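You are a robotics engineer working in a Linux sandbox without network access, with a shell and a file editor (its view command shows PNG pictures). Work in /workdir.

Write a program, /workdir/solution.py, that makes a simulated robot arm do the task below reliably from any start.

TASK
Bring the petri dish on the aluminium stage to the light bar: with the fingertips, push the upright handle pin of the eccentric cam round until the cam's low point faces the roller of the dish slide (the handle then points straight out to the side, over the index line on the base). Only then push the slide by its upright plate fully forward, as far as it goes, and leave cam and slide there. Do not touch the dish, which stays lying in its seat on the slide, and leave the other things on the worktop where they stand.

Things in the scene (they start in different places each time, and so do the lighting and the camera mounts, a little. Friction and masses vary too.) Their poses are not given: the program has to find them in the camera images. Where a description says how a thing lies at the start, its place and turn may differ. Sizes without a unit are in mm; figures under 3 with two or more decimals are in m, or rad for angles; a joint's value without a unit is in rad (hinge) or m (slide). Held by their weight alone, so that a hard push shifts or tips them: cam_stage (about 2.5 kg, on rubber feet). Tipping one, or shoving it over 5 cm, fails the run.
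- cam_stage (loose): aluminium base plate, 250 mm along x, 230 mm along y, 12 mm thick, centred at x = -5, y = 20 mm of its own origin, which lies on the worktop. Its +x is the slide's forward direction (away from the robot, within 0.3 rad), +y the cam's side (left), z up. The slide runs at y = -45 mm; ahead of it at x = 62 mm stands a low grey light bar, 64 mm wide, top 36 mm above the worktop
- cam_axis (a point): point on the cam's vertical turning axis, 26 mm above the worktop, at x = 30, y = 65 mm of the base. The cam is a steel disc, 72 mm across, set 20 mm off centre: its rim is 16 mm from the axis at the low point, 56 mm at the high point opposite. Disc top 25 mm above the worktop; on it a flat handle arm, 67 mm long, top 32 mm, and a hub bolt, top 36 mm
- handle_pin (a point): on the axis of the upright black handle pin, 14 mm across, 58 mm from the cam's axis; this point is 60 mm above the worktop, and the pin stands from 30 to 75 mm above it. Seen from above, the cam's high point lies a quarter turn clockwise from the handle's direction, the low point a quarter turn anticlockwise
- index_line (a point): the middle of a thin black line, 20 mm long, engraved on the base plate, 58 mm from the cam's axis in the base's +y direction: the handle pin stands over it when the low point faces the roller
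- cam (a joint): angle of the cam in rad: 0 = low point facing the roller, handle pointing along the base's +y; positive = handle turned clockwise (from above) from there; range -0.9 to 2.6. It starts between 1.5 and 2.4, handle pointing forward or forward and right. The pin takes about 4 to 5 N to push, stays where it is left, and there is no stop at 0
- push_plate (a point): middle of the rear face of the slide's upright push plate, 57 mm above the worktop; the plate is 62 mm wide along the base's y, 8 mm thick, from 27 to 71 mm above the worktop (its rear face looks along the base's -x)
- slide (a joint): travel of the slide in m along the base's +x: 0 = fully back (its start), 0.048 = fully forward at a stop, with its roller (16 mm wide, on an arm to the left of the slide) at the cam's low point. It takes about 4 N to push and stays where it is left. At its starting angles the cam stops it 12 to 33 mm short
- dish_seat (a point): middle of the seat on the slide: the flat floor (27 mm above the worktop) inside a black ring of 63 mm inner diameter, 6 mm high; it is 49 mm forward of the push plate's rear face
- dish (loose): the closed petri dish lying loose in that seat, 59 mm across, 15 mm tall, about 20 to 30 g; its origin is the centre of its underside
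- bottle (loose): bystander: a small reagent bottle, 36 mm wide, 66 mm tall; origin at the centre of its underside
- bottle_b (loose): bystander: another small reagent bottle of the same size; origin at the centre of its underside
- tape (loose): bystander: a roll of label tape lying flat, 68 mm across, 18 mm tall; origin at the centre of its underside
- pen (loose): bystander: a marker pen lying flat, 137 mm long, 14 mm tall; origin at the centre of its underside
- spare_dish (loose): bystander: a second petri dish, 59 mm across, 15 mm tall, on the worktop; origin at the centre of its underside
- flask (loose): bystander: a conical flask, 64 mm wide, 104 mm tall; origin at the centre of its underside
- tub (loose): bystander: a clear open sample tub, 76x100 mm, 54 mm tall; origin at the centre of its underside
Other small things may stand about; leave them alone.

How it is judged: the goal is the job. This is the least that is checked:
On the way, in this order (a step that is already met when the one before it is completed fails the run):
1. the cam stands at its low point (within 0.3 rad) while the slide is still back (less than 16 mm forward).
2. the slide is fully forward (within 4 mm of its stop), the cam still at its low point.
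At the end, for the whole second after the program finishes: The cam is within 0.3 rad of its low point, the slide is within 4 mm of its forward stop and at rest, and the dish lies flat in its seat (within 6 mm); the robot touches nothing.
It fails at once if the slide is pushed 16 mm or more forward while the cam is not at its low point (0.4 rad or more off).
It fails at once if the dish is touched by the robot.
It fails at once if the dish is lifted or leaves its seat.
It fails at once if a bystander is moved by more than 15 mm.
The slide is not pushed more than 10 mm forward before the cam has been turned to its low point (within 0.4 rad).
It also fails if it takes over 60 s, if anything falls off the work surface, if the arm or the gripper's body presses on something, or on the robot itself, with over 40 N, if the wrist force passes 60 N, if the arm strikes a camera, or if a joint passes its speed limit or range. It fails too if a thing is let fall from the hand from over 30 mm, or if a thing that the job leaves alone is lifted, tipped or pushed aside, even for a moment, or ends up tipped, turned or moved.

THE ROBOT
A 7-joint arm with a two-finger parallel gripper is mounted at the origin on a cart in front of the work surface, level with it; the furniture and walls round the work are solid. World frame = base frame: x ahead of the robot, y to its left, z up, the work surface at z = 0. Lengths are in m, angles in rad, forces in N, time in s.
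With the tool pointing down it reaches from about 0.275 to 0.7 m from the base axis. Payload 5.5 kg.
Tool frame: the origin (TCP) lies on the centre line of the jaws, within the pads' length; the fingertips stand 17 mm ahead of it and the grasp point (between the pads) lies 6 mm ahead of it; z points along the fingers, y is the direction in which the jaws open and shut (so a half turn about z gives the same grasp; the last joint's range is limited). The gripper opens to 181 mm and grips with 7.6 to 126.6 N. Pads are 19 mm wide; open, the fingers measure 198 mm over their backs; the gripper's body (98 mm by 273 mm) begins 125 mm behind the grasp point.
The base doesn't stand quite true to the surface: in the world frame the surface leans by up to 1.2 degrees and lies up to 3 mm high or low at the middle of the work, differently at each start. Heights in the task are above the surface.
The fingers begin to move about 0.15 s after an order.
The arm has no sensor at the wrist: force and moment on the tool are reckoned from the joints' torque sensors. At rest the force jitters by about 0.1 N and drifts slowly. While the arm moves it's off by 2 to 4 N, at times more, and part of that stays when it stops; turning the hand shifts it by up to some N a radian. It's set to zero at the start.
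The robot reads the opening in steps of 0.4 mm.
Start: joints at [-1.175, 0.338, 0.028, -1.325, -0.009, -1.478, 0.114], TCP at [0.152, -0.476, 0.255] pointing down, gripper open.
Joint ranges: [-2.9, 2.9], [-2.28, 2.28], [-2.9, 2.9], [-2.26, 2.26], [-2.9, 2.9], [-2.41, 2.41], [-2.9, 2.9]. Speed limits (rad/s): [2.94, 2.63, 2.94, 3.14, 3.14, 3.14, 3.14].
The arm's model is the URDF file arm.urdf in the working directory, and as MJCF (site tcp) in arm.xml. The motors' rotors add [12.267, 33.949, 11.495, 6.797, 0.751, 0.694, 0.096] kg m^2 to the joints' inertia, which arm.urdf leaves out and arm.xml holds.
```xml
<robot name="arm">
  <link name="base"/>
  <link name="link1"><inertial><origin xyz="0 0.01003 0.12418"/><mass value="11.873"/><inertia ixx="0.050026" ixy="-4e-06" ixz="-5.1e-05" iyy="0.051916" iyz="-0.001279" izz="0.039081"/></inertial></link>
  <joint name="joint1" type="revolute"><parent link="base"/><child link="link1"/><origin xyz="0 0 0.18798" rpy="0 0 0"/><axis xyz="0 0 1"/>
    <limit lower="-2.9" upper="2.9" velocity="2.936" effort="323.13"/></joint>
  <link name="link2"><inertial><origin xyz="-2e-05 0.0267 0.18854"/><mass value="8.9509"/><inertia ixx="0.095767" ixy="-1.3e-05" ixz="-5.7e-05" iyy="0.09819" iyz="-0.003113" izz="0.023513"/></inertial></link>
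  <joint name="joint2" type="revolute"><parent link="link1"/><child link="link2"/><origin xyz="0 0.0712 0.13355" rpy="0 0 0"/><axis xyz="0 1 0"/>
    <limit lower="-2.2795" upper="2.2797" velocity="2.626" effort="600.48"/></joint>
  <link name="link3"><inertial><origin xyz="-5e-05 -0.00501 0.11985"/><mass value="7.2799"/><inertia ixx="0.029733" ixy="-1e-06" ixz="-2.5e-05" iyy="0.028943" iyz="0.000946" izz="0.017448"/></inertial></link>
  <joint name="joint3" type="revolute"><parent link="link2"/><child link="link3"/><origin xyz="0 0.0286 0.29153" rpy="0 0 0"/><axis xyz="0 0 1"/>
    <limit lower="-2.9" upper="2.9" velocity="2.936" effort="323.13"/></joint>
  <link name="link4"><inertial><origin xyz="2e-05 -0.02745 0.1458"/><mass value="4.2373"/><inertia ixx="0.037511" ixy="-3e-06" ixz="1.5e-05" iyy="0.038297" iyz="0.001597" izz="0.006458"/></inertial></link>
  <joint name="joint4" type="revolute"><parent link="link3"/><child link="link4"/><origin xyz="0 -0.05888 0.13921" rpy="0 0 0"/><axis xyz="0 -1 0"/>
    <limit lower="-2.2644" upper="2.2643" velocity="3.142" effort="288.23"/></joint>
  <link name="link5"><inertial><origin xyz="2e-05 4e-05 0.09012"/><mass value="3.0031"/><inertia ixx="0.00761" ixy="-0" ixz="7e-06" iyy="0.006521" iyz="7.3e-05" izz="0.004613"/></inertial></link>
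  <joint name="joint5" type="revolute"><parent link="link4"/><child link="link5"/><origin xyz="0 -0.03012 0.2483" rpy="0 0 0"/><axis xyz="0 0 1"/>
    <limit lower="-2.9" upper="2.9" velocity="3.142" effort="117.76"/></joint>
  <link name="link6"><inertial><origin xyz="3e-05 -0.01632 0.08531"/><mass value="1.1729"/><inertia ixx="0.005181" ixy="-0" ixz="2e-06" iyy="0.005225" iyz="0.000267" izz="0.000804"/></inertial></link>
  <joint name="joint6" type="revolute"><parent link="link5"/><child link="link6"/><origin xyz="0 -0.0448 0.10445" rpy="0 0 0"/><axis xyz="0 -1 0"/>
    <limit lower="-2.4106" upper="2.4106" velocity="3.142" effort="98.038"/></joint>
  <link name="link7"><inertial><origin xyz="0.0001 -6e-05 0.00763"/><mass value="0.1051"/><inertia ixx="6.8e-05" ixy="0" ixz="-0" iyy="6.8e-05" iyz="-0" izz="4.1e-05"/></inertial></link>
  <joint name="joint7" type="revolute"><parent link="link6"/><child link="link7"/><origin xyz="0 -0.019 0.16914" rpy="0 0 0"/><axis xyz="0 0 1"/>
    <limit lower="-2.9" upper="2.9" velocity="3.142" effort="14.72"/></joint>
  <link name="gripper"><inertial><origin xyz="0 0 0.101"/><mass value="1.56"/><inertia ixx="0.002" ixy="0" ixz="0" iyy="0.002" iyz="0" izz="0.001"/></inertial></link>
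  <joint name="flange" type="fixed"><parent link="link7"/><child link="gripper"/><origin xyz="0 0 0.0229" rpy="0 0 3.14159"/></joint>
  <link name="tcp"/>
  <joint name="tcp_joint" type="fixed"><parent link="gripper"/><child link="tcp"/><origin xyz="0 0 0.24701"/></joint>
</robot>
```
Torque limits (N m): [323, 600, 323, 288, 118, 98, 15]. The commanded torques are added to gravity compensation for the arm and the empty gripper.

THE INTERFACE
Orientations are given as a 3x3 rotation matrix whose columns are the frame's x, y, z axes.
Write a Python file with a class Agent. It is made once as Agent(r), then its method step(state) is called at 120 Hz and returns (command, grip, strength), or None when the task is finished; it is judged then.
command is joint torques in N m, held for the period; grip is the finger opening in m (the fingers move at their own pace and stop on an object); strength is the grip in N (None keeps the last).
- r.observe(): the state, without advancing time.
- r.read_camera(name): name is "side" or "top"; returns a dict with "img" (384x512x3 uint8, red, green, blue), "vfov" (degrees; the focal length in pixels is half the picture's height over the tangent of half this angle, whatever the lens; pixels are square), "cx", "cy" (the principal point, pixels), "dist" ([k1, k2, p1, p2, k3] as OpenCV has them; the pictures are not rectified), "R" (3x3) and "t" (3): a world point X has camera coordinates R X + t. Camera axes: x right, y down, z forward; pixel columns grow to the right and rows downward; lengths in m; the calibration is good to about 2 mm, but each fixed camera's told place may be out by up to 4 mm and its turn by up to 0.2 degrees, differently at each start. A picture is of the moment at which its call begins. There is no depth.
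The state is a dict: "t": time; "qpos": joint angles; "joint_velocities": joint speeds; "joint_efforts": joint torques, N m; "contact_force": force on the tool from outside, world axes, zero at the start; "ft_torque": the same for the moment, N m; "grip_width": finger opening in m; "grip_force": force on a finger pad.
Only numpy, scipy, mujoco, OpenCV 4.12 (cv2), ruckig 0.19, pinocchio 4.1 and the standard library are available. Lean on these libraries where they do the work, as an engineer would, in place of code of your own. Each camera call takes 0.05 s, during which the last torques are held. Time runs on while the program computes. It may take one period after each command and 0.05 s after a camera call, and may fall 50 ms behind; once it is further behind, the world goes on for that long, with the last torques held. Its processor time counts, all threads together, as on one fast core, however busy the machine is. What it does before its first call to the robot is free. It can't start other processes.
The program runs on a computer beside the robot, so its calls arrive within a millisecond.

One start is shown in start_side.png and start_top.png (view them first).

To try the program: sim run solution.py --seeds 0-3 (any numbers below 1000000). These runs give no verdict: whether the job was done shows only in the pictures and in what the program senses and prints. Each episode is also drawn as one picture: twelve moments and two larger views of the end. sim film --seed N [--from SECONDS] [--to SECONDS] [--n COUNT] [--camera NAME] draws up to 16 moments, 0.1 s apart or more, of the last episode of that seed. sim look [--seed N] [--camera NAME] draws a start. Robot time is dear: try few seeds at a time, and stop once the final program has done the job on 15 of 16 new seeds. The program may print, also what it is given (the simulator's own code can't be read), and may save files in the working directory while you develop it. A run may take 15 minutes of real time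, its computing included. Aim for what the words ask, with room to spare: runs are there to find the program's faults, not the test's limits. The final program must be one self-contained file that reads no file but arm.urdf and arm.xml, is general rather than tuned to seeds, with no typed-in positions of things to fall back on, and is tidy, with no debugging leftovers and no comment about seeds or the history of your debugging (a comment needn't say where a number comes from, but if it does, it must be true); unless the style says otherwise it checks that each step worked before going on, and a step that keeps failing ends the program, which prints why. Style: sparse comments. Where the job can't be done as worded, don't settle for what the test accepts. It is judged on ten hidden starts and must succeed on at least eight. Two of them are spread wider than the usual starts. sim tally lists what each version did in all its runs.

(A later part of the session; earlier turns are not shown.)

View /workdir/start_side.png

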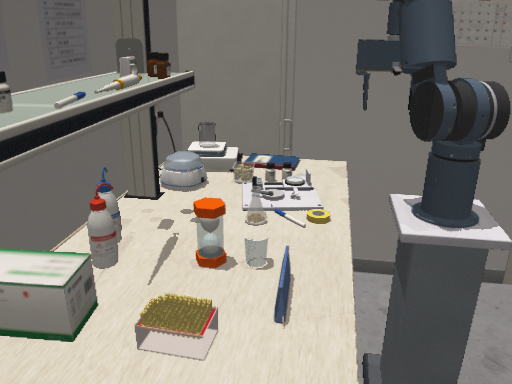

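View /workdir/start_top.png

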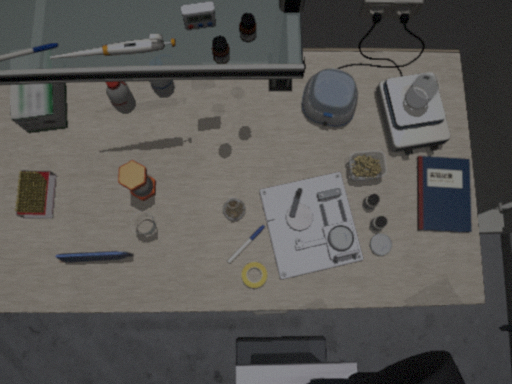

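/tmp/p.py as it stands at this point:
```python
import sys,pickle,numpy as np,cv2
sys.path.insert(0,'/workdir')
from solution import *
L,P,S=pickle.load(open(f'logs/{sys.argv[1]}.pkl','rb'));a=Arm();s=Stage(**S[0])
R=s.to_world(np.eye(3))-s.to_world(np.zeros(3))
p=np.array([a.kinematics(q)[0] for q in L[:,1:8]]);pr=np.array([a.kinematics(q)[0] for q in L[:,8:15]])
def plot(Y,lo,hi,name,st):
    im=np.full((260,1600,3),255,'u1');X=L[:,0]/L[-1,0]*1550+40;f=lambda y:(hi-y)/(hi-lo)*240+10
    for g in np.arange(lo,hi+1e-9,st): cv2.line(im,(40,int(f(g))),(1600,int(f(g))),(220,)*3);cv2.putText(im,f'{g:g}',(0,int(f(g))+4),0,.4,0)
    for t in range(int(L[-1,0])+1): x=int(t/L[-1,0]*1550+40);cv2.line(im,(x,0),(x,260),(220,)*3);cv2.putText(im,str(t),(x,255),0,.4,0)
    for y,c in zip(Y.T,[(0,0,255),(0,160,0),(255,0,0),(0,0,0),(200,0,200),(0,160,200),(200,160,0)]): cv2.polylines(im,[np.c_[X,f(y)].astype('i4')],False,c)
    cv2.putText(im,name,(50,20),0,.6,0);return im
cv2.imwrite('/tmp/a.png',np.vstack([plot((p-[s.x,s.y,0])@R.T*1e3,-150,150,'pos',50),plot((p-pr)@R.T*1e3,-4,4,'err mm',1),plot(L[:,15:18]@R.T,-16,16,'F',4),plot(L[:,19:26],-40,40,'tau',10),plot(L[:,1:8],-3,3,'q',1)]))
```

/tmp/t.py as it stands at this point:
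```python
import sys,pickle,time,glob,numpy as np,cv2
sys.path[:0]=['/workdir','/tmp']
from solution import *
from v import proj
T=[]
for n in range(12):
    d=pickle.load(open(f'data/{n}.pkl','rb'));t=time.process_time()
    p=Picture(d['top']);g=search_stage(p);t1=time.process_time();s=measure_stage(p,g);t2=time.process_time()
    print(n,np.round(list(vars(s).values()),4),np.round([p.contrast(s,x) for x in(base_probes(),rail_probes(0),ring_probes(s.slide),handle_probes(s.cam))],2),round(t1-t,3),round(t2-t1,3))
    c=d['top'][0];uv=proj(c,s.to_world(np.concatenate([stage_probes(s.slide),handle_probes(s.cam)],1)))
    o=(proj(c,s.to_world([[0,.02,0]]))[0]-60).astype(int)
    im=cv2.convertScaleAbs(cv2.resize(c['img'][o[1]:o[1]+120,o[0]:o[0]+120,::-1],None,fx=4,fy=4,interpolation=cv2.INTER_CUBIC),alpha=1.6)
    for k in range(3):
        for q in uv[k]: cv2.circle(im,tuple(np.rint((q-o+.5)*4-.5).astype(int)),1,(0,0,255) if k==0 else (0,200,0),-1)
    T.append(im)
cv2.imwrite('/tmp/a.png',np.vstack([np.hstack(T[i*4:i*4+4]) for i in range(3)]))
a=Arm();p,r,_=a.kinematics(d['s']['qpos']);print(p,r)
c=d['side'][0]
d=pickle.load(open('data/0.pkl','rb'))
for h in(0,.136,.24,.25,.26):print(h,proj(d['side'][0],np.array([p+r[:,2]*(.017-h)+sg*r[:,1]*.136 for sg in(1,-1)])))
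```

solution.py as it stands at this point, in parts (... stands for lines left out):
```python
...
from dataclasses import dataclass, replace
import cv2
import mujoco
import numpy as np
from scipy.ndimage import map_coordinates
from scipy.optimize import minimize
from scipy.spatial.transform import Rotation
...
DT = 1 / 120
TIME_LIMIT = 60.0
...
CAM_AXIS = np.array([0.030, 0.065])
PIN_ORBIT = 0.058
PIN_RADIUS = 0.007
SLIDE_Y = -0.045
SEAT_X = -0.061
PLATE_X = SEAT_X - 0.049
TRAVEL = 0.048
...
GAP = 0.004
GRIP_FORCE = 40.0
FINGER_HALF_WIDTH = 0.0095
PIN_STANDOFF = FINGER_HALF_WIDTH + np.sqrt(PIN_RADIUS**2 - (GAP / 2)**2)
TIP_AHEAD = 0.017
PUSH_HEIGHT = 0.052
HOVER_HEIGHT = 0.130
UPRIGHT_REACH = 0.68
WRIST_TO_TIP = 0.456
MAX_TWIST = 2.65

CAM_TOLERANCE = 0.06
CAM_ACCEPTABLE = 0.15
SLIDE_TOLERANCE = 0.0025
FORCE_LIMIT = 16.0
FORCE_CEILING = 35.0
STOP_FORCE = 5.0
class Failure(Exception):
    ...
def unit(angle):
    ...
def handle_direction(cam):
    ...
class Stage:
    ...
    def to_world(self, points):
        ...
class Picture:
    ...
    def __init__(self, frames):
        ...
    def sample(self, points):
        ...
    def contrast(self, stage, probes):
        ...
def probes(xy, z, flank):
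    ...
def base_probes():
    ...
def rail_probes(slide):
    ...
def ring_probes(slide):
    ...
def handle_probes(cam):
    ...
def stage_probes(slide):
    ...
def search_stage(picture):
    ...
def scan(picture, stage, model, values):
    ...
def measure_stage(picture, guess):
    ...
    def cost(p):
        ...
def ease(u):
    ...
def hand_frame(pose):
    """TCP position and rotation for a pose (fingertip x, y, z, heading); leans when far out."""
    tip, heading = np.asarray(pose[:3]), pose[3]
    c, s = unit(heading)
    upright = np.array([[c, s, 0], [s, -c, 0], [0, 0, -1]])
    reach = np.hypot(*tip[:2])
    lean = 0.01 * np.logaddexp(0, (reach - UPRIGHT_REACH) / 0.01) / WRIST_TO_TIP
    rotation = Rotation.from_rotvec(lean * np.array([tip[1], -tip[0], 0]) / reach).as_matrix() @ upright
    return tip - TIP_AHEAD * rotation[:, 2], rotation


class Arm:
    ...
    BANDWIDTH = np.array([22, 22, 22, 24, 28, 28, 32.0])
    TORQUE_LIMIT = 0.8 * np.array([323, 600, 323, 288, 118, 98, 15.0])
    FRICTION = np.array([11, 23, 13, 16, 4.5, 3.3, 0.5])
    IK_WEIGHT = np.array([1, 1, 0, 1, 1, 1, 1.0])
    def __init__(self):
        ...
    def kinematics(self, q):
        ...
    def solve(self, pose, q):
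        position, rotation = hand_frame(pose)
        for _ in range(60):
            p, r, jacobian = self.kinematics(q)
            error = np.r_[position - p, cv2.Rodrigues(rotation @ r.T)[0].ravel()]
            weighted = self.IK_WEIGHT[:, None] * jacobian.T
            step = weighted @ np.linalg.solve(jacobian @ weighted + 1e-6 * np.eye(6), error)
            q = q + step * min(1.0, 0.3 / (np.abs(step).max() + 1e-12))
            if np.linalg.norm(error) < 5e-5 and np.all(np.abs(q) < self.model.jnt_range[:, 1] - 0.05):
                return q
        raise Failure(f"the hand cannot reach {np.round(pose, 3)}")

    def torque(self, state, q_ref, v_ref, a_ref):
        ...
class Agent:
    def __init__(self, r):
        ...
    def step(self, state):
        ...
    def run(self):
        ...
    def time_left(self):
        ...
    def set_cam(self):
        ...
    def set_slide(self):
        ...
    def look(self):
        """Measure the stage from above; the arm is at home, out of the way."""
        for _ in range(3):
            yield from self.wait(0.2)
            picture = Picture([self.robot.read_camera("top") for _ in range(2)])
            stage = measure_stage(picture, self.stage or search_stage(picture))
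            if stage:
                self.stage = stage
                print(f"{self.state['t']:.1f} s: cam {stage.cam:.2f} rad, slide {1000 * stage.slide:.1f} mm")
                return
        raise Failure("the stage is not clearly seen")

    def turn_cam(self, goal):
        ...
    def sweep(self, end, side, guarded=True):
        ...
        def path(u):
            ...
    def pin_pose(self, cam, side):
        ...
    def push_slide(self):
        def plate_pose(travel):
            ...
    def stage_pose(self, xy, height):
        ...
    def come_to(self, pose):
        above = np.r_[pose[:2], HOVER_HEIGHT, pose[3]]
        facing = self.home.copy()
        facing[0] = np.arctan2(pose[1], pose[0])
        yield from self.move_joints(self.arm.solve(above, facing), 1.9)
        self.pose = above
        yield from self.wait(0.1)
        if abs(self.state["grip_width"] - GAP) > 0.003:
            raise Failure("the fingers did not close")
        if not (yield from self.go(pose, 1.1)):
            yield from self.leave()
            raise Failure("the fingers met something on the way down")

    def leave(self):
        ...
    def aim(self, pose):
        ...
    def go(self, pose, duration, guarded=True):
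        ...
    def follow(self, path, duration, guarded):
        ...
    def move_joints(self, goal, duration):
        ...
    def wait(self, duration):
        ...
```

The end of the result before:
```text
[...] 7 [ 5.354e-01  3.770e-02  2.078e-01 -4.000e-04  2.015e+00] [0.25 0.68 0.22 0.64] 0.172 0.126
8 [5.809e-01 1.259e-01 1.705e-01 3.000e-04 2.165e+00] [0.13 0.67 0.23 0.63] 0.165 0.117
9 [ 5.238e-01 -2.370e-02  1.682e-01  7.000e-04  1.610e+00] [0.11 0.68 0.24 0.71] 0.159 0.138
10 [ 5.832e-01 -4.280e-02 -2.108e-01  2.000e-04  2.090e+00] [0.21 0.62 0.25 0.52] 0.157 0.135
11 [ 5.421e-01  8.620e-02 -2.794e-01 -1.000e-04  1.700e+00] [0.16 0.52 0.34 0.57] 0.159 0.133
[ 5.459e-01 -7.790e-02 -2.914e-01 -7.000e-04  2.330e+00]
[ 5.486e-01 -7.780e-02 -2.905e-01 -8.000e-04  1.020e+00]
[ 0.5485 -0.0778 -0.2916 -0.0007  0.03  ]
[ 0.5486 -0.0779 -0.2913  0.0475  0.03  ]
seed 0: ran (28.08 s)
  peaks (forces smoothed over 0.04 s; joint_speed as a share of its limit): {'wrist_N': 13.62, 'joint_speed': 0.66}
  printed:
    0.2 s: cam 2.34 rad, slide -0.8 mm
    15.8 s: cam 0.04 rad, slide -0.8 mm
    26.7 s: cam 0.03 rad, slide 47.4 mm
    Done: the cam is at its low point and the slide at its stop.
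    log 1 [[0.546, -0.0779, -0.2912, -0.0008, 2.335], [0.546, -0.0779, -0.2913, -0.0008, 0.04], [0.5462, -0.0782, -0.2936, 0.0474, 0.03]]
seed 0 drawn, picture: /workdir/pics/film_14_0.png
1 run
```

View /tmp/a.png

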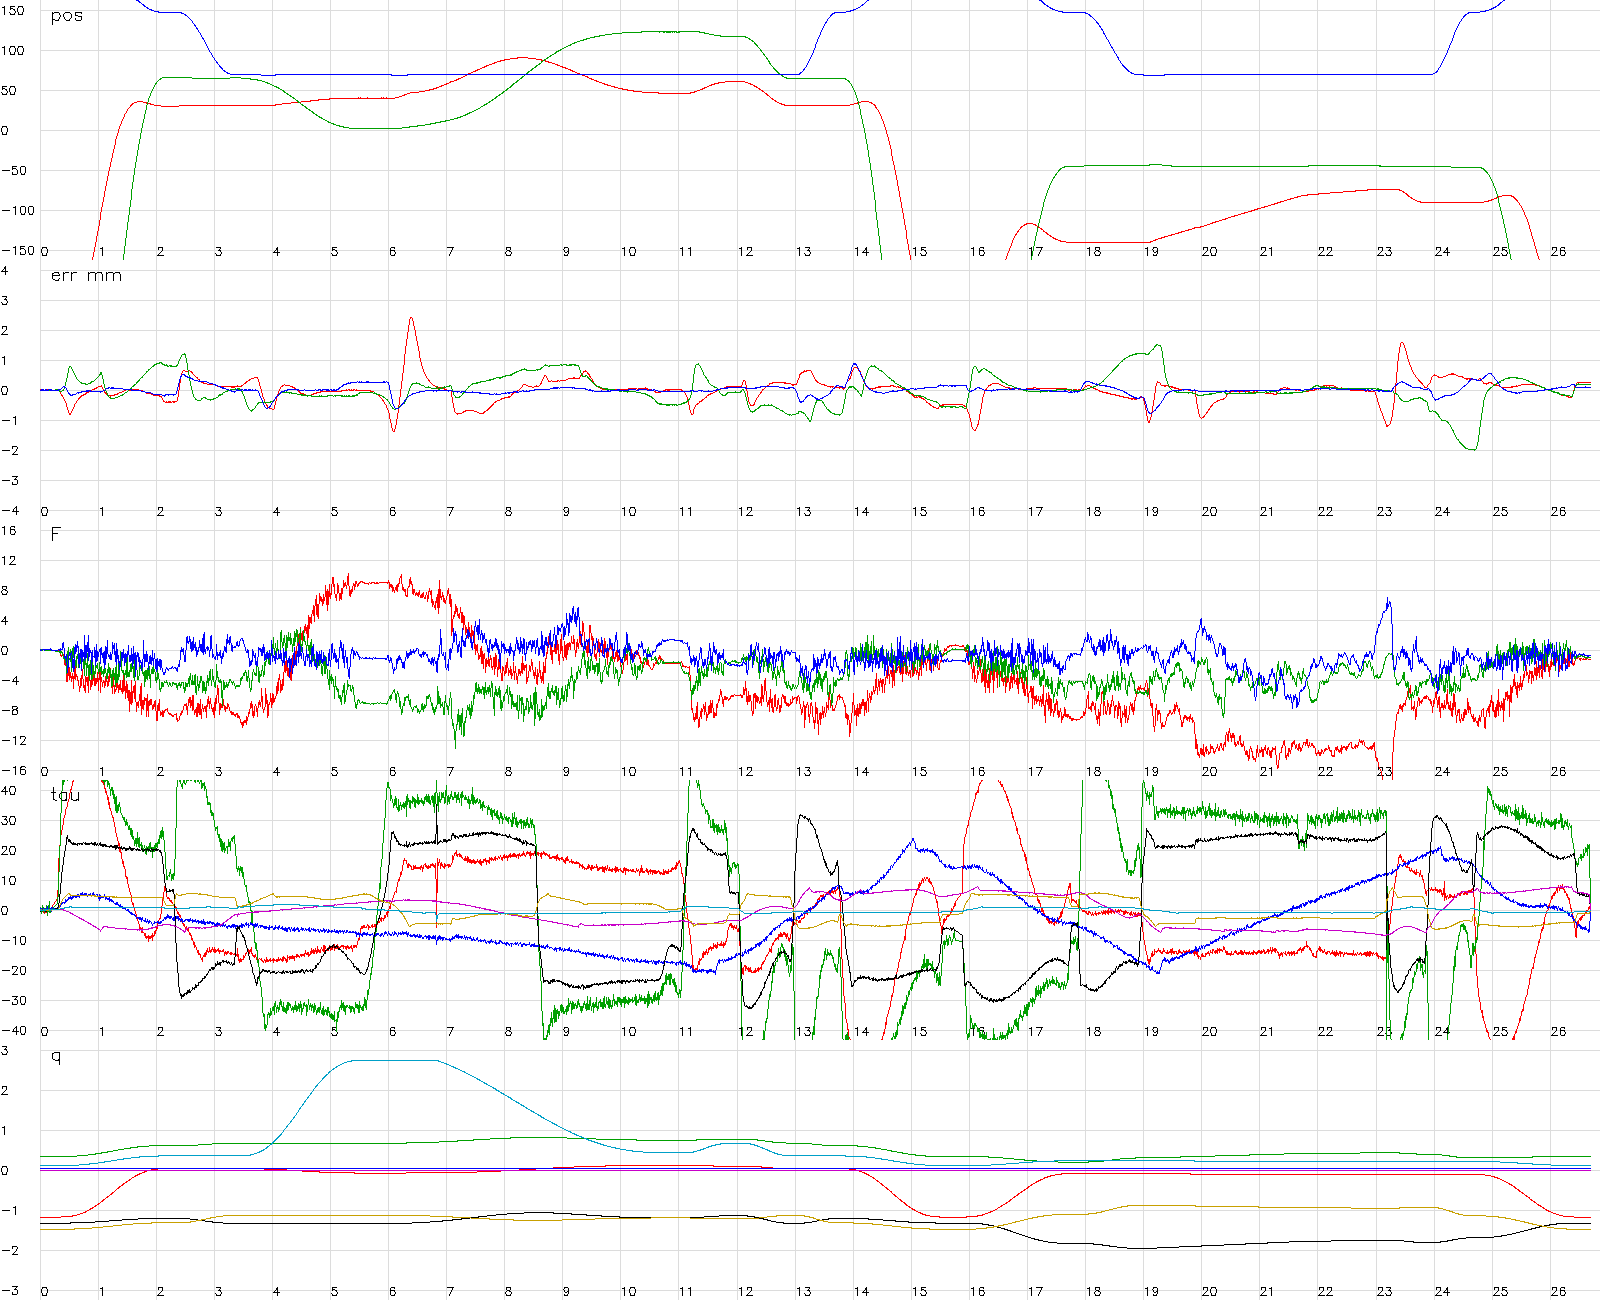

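```bash
cd /workdir; sed -i 's/MAX_TWIST = 2.65/MAX_TWIST = 2.6/' solution.py; cat > /tmp/k.py <<'E'
import sys,itertools,pickle;sys.path.insert(0,'/workdir')
from solution import *
st=pickle.load(open('data/0.pkl','rb'))['s'];st['grip_width']=GAP
class R:
    def observe(s):return st
C=np.array([[a,b,c] for a in(-.049,.049) for b in np.linspace(-.137,.137,5) for c in(-.119,-.24)])
for x,y,yaw,cam in itertools.product((.48,.62),(-.14,.18),(-.36,.36),(2.55,-.2)):
    a=Agent(R());a.stage=Stage(x,y,yaw,0,cam);Q=[]
    try:
        for g in(a.turn_cam(0),a.push_slide()):
            for q in g: a.q_ref=q;Q.append(q)
    except Failure as f: print(x,y,yaw,cam,f);continue
    Q=np.array(Q);cl=9
    for q in Q[::6]:
        p,r,_=a.arm.kinematics(q);P=p+C@r.T
        cl=min(cl,np.hypot(np.maximum(.785-P[:,0],0),np.maximum(.35-P[:,2],0)).min())
    print(x,y,yaw,cam,'T %.1f clear %.3f'%(len(Q)*DT,cl),np.abs(Q).max(0).round(2),(np.abs(np.diff(Q,axis=0)).max(0)/DT).round(1))
E
python /tmp/k.py
```

```text
0.48 -0.14 -0.36 2.55 T 28.8 clear 0.063 [1.18 0.68 0.03 2.09 0.02 1.48 2.7 ] [1.1 0.2 0.  0.6 0.  0.5 2.1]
0.48 -0.14 -0.36 -0.2 T 23.6 clear 0.160 [1.18 0.56 0.03 2.09 0.02 1.48 0.42] [1.1 0.2 0.  0.6 0.  0.5 0.8]
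0.48 -0.14 0.36 2.55 T 29.1 clear 0.103 [1.18 0.58 0.03 1.88 0.02 1.48 2.46] [1.2 0.2 0.  0.4 0.  0.5 2.2]
0.48 -0.14 0.36 -0.2 T 23.6 clear 0.206 [1.18 0.46 0.03 1.89 0.02 1.48 0.94] [1.2 0.2 0.  0.4 0.  0.5 0.9]
0.48 0.18 -0.36 2.55 T 28.5 clear 0.063 [1.18 0.78 0.03 2.03 0.02 1.48 2.7 ] [1.8 0.3 0.  0.6 0.  0.5 1.8]
0.48 0.18 -0.36 -0.2 T 23.6 clear 0.107 [1.18 0.71 0.03 2.03 0.02 1.48 1.02] [1.8 0.2 0.  0.6 0.  0.5 0.9]
0.48 0.18 0.36 2.55 T 28.9 clear 0.103 [1.18 0.7  0.03 2.05 0.02 1.48 2.7 ] [1.8 0.2 0.  0.6 0.  0.5 2.1]
0.48 0.18 0.36 -0.2 T 23.6 clear 0.180 [1.18 0.57 0.03 2.05 0.02 1.48 0.34] [1.8 0.2 0.  0.6 0.  0.5 0.8]
0.62 -0.14 -0.36 2.55 T 28.8 clear 0.023 [1.18 0.89 0.03 1.7  0.03 1.48 2.68] [1.2 0.5 0.  0.5 0.  0.4 2.1]
0.62 -0.14 -0.36 -0.2 T 23.6 clear 0.023 [1.18 0.86 0.03 1.7  0.02 1.48 0.41] [1.2 0.5 0.  0.5 0.  0.4 0.9]
0.62 -0.14 0.36 2.55 T 29.1 clear 0.037 [1.18 0.87 0.03 1.48 0.02 1.48 2.49] [1.2 0.4 0.  0.3 0.  0.4 2.2]
0.62 -0.14 0.36 -0.2 T 23.6 clear 0.066 [1.18 0.75 0.03 1.48 0.02 1.48 0.94] [1.2 0.4 0.  0.4 0.  0.4 0.9]
0.62 0.18 -0.36 2.55 T 28.5 clear 0.012 [1.18 0.89 0.03 1.64 0.04 1.48 2.68] [1.6 0.5 0.  0.6 0.  0.4 1.9]
0.62 0.18 -0.36 -0.2 T 23.6 clear 0.012 [1.18 0.89 0.03 1.64 0.03 1.48 0.86] [1.6 0.5 0.  0.6 0.  0.4 0.9]
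0.62 0.18 0.36 2.55 T 28.9 clear 0.026 [1.18 0.89 0.03 1.63 0.03 1.48 2.68] [1.7 0.5 0.  0.5 0.  0.4 2.1]
0.62 0.18 0.36 -0.2 T 23.6 clear 0.066 [1.18 0.85 0.03 1.63 0.02 1.48 0.42] [1.7 0.5 0.  0.5 0.  0.4 0.9]
```

```bash
cd /workdir; python - <<'E'
s=open('solution.py').read()
s=s.replace('''    lean = 0.01 * np.logaddexp(0, (reach - UPRIGHT_REACH) / 0.01) / WRIST_TO_TIP
''','''    # Leaning back also keeps the raised gripper body clear of the shelf.
    excess = reach + tip[2] - PUSH_HEIGHT - UPRIGHT_REACH
    lean = 0.01 * np.logaddexp(0, excess / 0.01) / WRIST_TO_TIP
''')
open('solution.py','w').write(s)
E
python /tmp/k.py | tail -8; cat solution.py /tmp/tail.py > dbg.py; for s in 6 8 9 11; do sim run dbg.py --seeds $s; done; python /tmp/p.py 3
```

View /tmp/a.png

```text
0.62 -0.14 -0.36 2.55 T 28.8 clear 0.025 [1.18 0.89 0.03 1.7  0.03 1.48 2.68] [1.2 0.6 0.  0.6 0.  0.4 2.1]
0.62 -0.14 -0.36 -0.2 T 23.6 clear 0.035 [1.18 0.86 0.03 1.7  0.03 1.48 0.41] [1.2 0.6 0.  0.6 0.  0.4 0.9]
0.62 -0.14 0.36 2.55 T 29.1 clear 0.037 [1.18 0.87 0.03 1.48 0.02 1.48 2.49] [1.2 0.4 0.  0.3 0.  0.4 2.2]
0.62 -0.14 0.36 -0.2 T 23.6 clear 0.067 [1.18 0.75 0.03 1.48 0.02 1.48 0.94] [1.2 0.4 0.  0.4 0.  0.4 0.9]
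0.62 0.18 -0.36 2.55 T 28.5 clear 0.018 [1.18 0.89 0.03 1.64 0.04 1.48 2.68] [1.6 0.6 0.  0.6 0.  0.5 1.9]
0.62 0.18 -0.36 -0.2 T 23.6 clear 0.046 [1.18 0.89 0.03 1.64 0.04 1.48 0.86] [1.6 0.6 0.  0.6 0.  0.5 0.9]
0.62 0.18 0.36 2.55 T 28.9 clear 0.026 [1.18 0.89 0.03 1.63 0.03 1.48 2.68] [1.7 0.6 0.  0.6 0.  0.4 2.1]
0.62 0.18 0.36 -0.2 T 23.6 clear 0.076 [1.18 0.85 0.03 1.63 0.03 1.48 0.42] [1.7 0.6 0.  0.6 0.  0.4 0.9]
seed 6: ran (28.32 s, 0.06 s of it while the program computed)
  peaks (forces smoothed over 0.04 s; joint_speed as a share of its limit): {'wrist_N': 10.13, 'joint_speed': 0.65}
  printed:
    0.2 s: cam 2.31 rad, slide 0.3 mm
    15.8 s: cam -0.00 rad, slide 0.1 mm
    26.9 s: cam -0.00 rad, slide 48.0 mm
    Done: the cam is at its low point and the slide at its stop.
    log 2 [[0.5863, 0.0489, -0.0737, 0.0003, 2.31], [0.5863, 0.0489, -0.0738, 0.0001, -0.005], [0.5868, 0.0488, -0.0712, 0.048, -0.005]]
seed 6 drawn, picture: /workdir/pics/film_15_6.png
1 run
seed 8: ran (28.46 s)
  peaks (forces smoothed over 0.04 s; joint_speed as a share of its limit): {'wrist_N': 9.63, 'joint_speed': 0.66}
  printed:
    0.2 s: cam 2.17 rad, slide 0.2 mm
    15.5 s: cam -0.02 rad, slide -0.0 mm
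    27.1 s: cam -0.01 rad, slide 47.8 mm
    Done: the cam is at its low point and the slide at its stop.
    log 3 [[0.581, 0.1259, 0.1705, 0.0002, 2.165], [0.5804, 0.1267, 0.1769, -0.0, -0.025], [0.5804, 0.1268, 0.177, 0.0478, -0.015]]
seed 8 drawn, picture: /workdir/pics/film_16_8.png
1 run
seed 9: ran (36.55 s)
  peaks (forces smoothed over 0.04 s; joint_speed as a share of its limit): {'wrist_N': 8.22, 'joint_speed': 0.61}
  printed:
    0.2 s: cam 1.61 rad, slide 0.6 mm
    14.2 s: cam 0.06 rad, slide 0.6 mm
    24.6 s: cam 0.02 rad, slide 0.8 mm
    35.1 s: cam 0.00 rad, slide 49.1 mm
    Done: the cam is at its low point and the slide at its stop.
    log 4 [[0.5239, -0.0237, 0.1681, 0.0006, 1.61], [0.5238, -0.0237, 0.1686, 0.0006, 0.06], [0.5238, -0.0237, 0.1689, 0.0008, 0.015], [0.5239, -0.0239, 0.1625, 0.0491, 0.0]]
seed 9 drawn, picture: /workdir/pics/film_17_9.png
1 run
seed 11: ran (38.63 s)
  peaks (forces smoothed over 0.04 s; joint_speed as a share of its limit): {'wrist_N': 15.5, 'joint_speed': 0.61}
  printed:
    0.2 s: cam 1.70 rad, slide -0.1 mm
    14.4 s: cam -0.12 rad, slide -0.1 mm
    25.1 s: cam -0.00 rad, slide -0.2 mm
    37.2 s: cam 0.01 rad, slide 47.9 mm
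    Done: the cam is at its low point and the slide at its stop.
    log 5 [[0.5422, 0.0861, -0.2806, -0.0001, 1.7], [0.5422, 0.0861, -0.2803, -0.0001, -0.12], [0.5423, 0.086, -0.281, -0.0002, -0.005], [0.5424, 0.0861, -0.2747, 0.0479, 0.01]]
seed 11 drawn, picture: /workdir/pics/film_18_11.png
1 run
```

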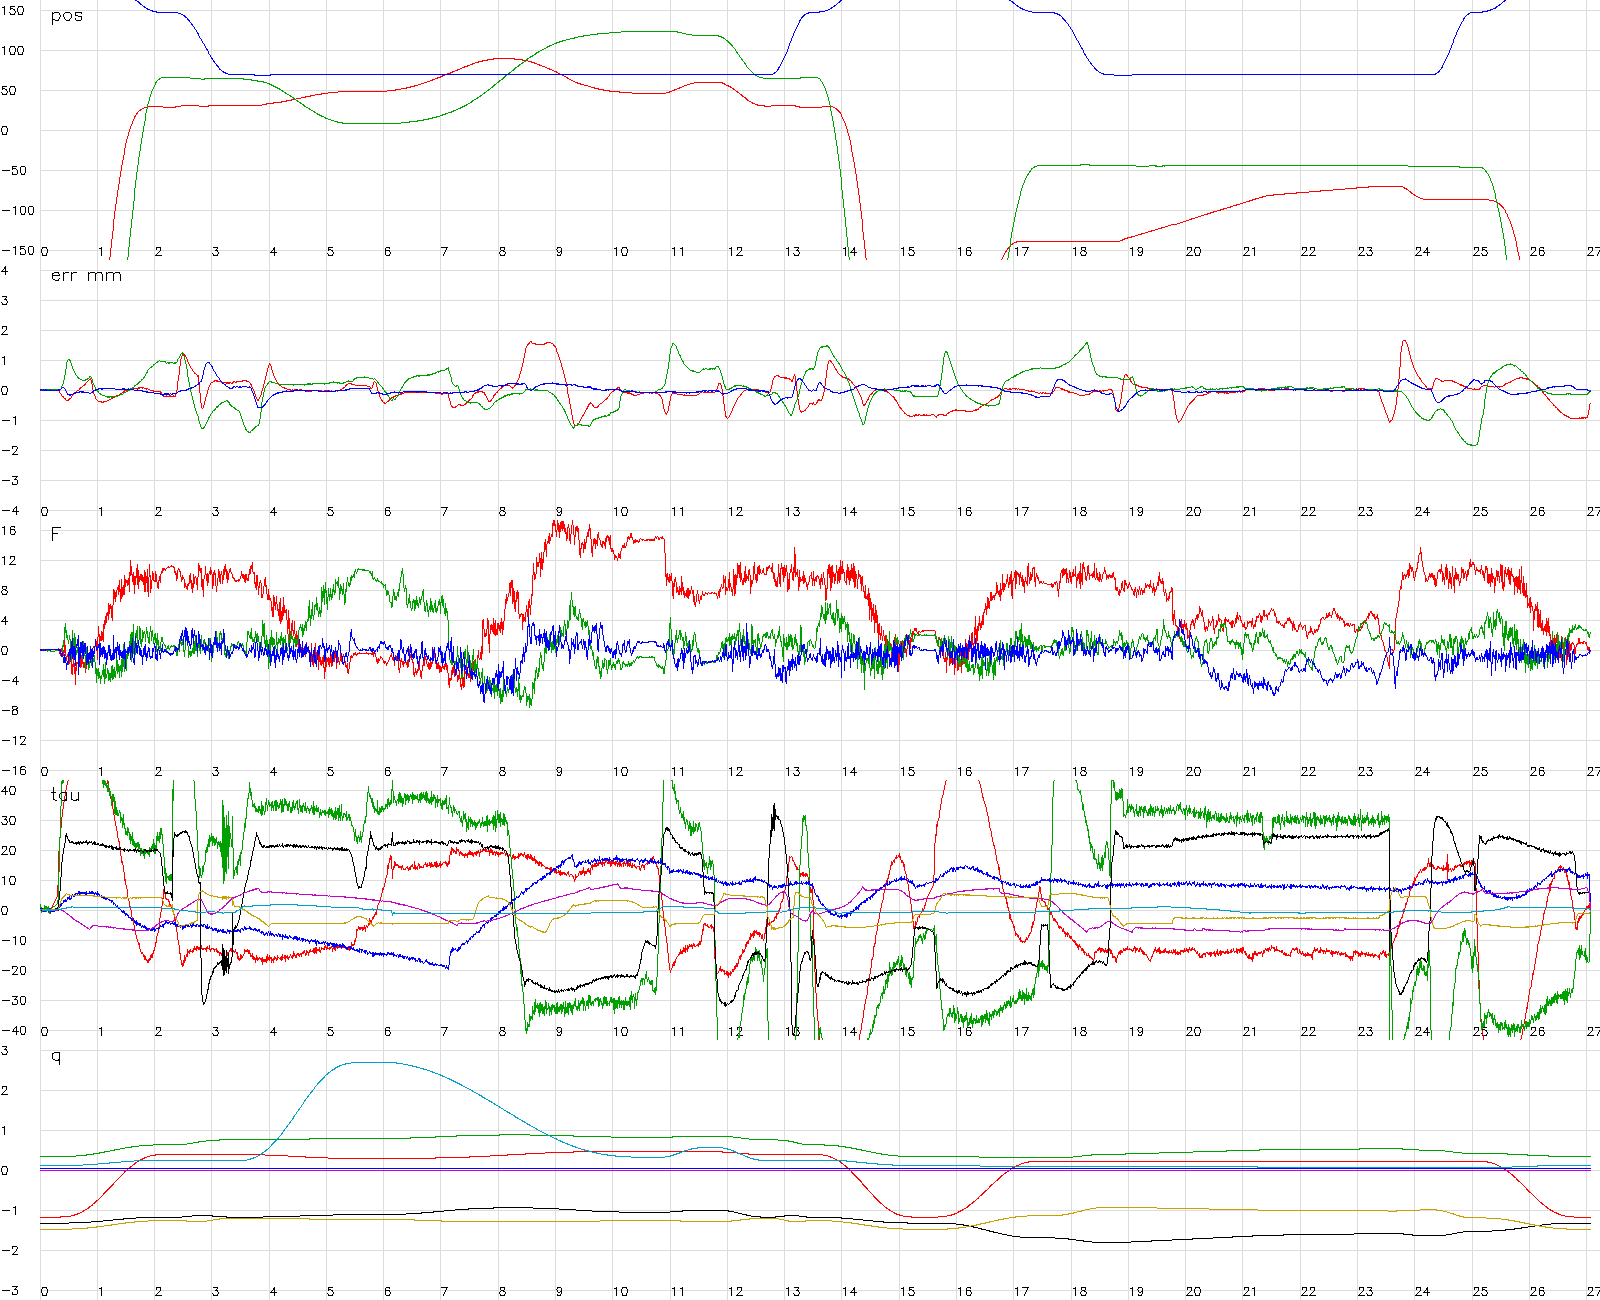

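```bash
cd /workdir; python /tmp/p.py 5
```

View /tmp/a.png

View /workdir/pics/film_18_11.png

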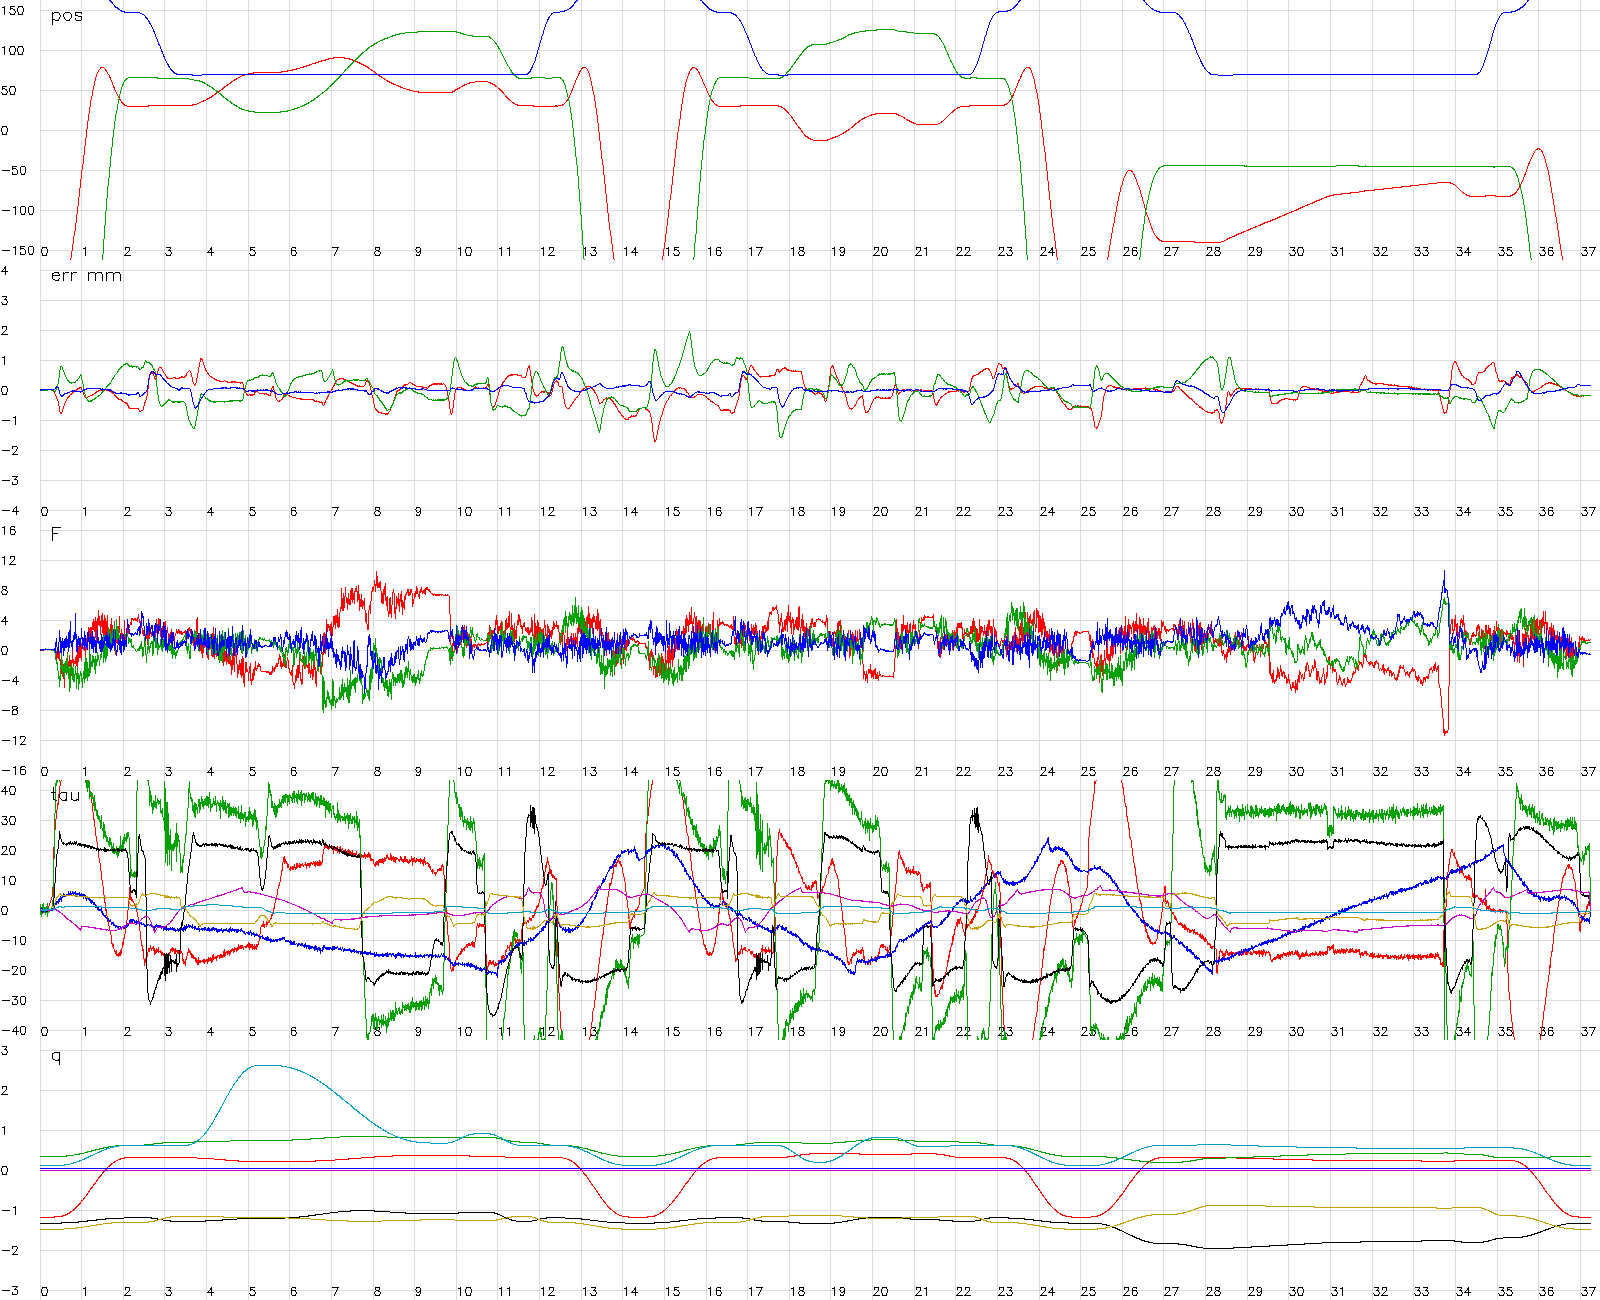

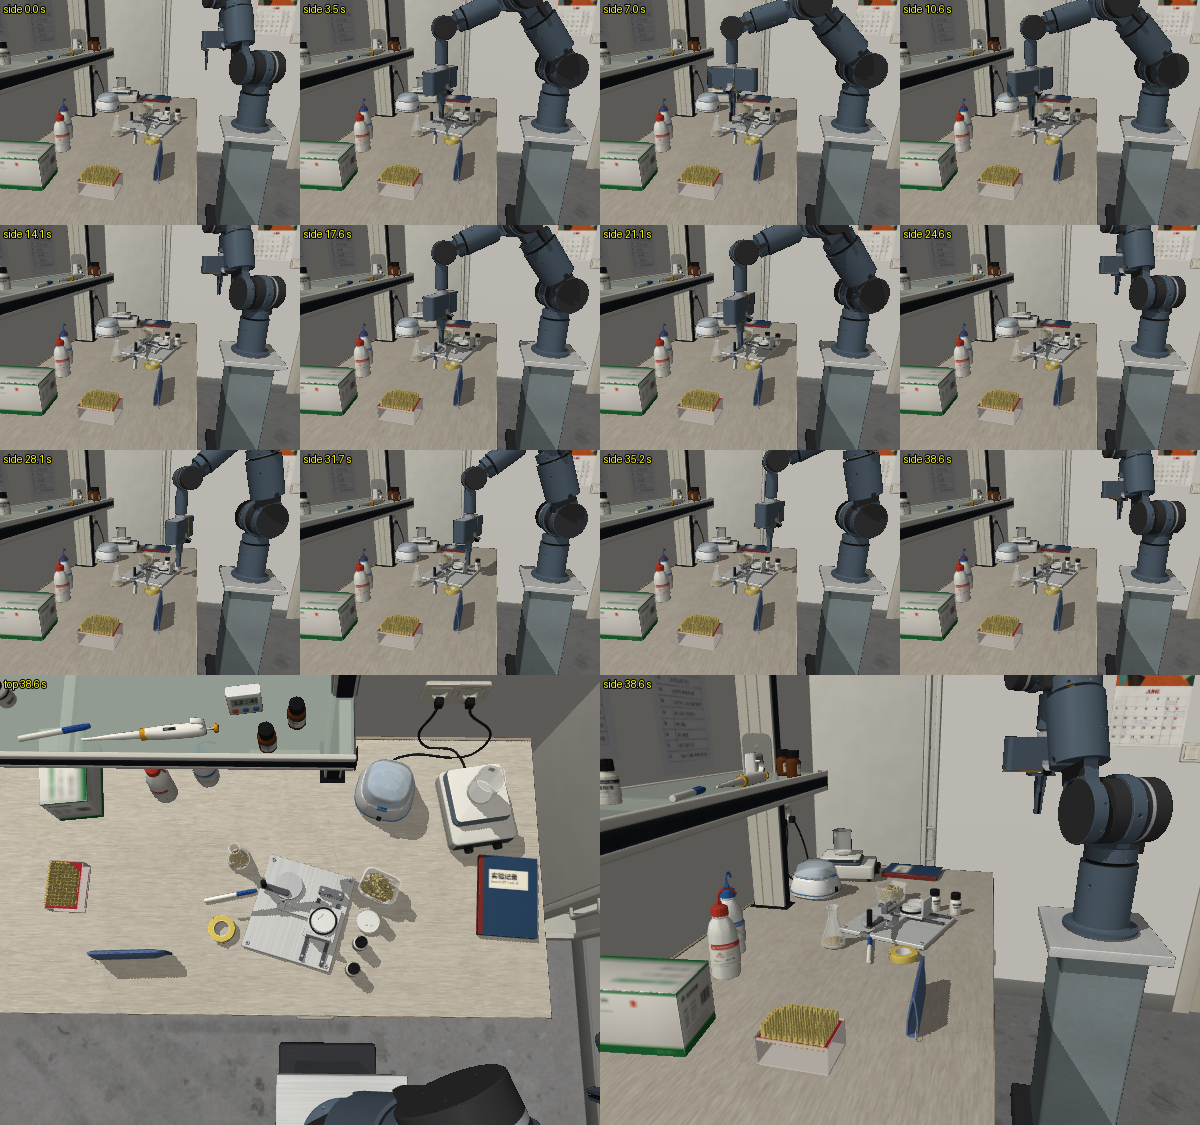

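```bash
cd /workdir; python - <<'E'
s=open('solution.py').read()
def rep(a,b):
    global s
    assert a in s,a
    s=s.replace(a,b)
rep("np.linalg.norm(error) < 5e-5","np.linalg.norm(error) < 2e-5")
rep('''        yield from self.wait(0.1)
        if abs(self.state["grip_width"] - GAP) > 0.003:
            raise''','''        for _ in range(30):
            yield from self.wait(0.1)
            if abs(self.state["grip_width"] - GAP) < 0.002:
                break
        else:
            raise''')
rep('''                print(f"{self.state['t']:.1f} s: cam {stage.cam:.2f} rad, slide {1000 * stage.slide:.1f} mm")''','''                print(f"{self.state['t']:.1f} s: stage at ({stage.x:.4f}, {stage.y:.4f}) m, turned {stage.yaw:.2f} rad; "
                      f"cam {stage.cam:.2f} rad, slide {1000 * stage.slide:.1f} mm")''')
rep("cv2.Rodrigues(rotation @ r.T)[0].ravel()","Rotation.from_matrix(rotation @ r.T).as_rotvec()")
open('solution.py','w').write(s)
E
python - <<'E'
import sys,pickle,time;sys.path.insert(0,'/workdir')
from solution import *
st=pickle.load(open('data/0.pkl','rb'))['s'];st['grip_width']=GAP
class R:
    def observe(s):return st
a=Agent(R());a.stage=Stage(.58,.12,.17,0,2.2);a.script=a.turn_cam(0);T=[];V=[]
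while True:
    t=time.process_time();o=a.step(st);T.append(time.process_time()-t);V.append(a.v_ref)
    if o is None:break
print(np.percentile(T,[50,99,100]),np.percentile(np.abs(np.diff(V,2,axis=0)).max(1)/DT,[50,95,99]))
E
sim run solution.py --seeds 100-103
```

```text
[0.00123336 0.00160092 0.00333232] [0.0247731  0.11977958 0.24512185]
seed 100: ran (49.28 s)
  peaks (forces smoothed over 0.04 s; joint_speed as a share of its limit): {'wrist_N': 12.61, 'joint_speed': 0.64}
  printed:
    0.2 s: stage at (0.6042, 0.0169) m, turned -0.27 rad; cam 2.00 rad, slide 0.3 mm
    15.1 s: stage at (0.5991, 0.0221) m, turned -0.24 rad; cam 0.11 rad, slide 0.5 mm
    25.7 s: stage at (0.5990, 0.0221) m, turned -0.24 rad; cam -0.17 rad, slide 0.6 mm
    36.4 s: stage at (0.5990, 0.0221) m, turned -0.24 rad; cam 0.02 rad, slide 0.6 mm
    47.9 s: stage at (0.5990, 0.0220) m, turned -0.24 rad; cam 0.02 rad, slide 48.7 mm
    Done: the cam is at its low point and the slide at its stop.
seed 101: ran (28.23 s)
  peaks (forces smoothed over 0.04 s; joint_speed as a share of its limit): {'wrist_N': 13.32, 'joint_speed': 0.67}
  printed:
    0.2 s: stage at (0.5297, 0.0136) m, turned 0.06 rad; cam 2.33 rad, slide -1.2 mm
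    15.8 s: stage at (0.5296, 0.0136) m, turned 0.06 rad; cam -0.01 rad, slide -1.1 mm
    26.8 s: stage at (0.5299, 0.0134) m, turned 0.05 rad; cam -0.02 rad, slide 46.9 mm
    Done: the cam is at its low point and the slide at its stop.
seed 102: ran (26.25 s)
  peaks (forces smoothed over 0.04 s; joint_speed as a share of its limit): {'wrist_N': 9.86, 'joint_speed': 0.61}
  printed:
    0.2 s: stage at (0.6012, -0.0051) m, turned -0.16 rad; cam 1.63 rad, slide -0.3 mm
    14.2 s: stage at (0.6013, -0.0051) m, turned -0.16 rad; cam 0.02 rad, slide -0.4 mm
    24.9 s: stage at (0.6012, -0.0053) m, turned -0.16 rad; cam 0.02 rad, slide 47.9 mm
    Done: the cam is at its low point and the slide at its stop.
seed 103: ran (27.82 s)
  peaks (forces smoothed over 0.04 s; joint_speed as a share of its limit): {'wrist_N': 12.05, 'joint_speed': 0.66}
  printed:
    0.2 s: stage at (0.5680, 0.0646) m, turned 0.21 rad; cam 2.13 rad, slide -0.1 mm
    15.4 s: stage at (0.5680, 0.0645) m, turned 0.21 rad; cam 0.00 rad, slide 0.1 mm
    26.4 s: stage at (0.5684, 0.0647) m, turned 0.22 rad; cam 0.00 rad, slide 47.3 mm
    Done: the cam is at its low point and the slide at its stop.
seed 100 drawn, picture: /workdir/pics/film_22_100.png
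seed 101 drawn, picture: /workdir/pics/film_22_101.png
seed 102 drawn, picture: /workdir/pics/film_22_102.png
seed 103 drawn, picture: /workdir/pics/film_22_103.png
4 run
```

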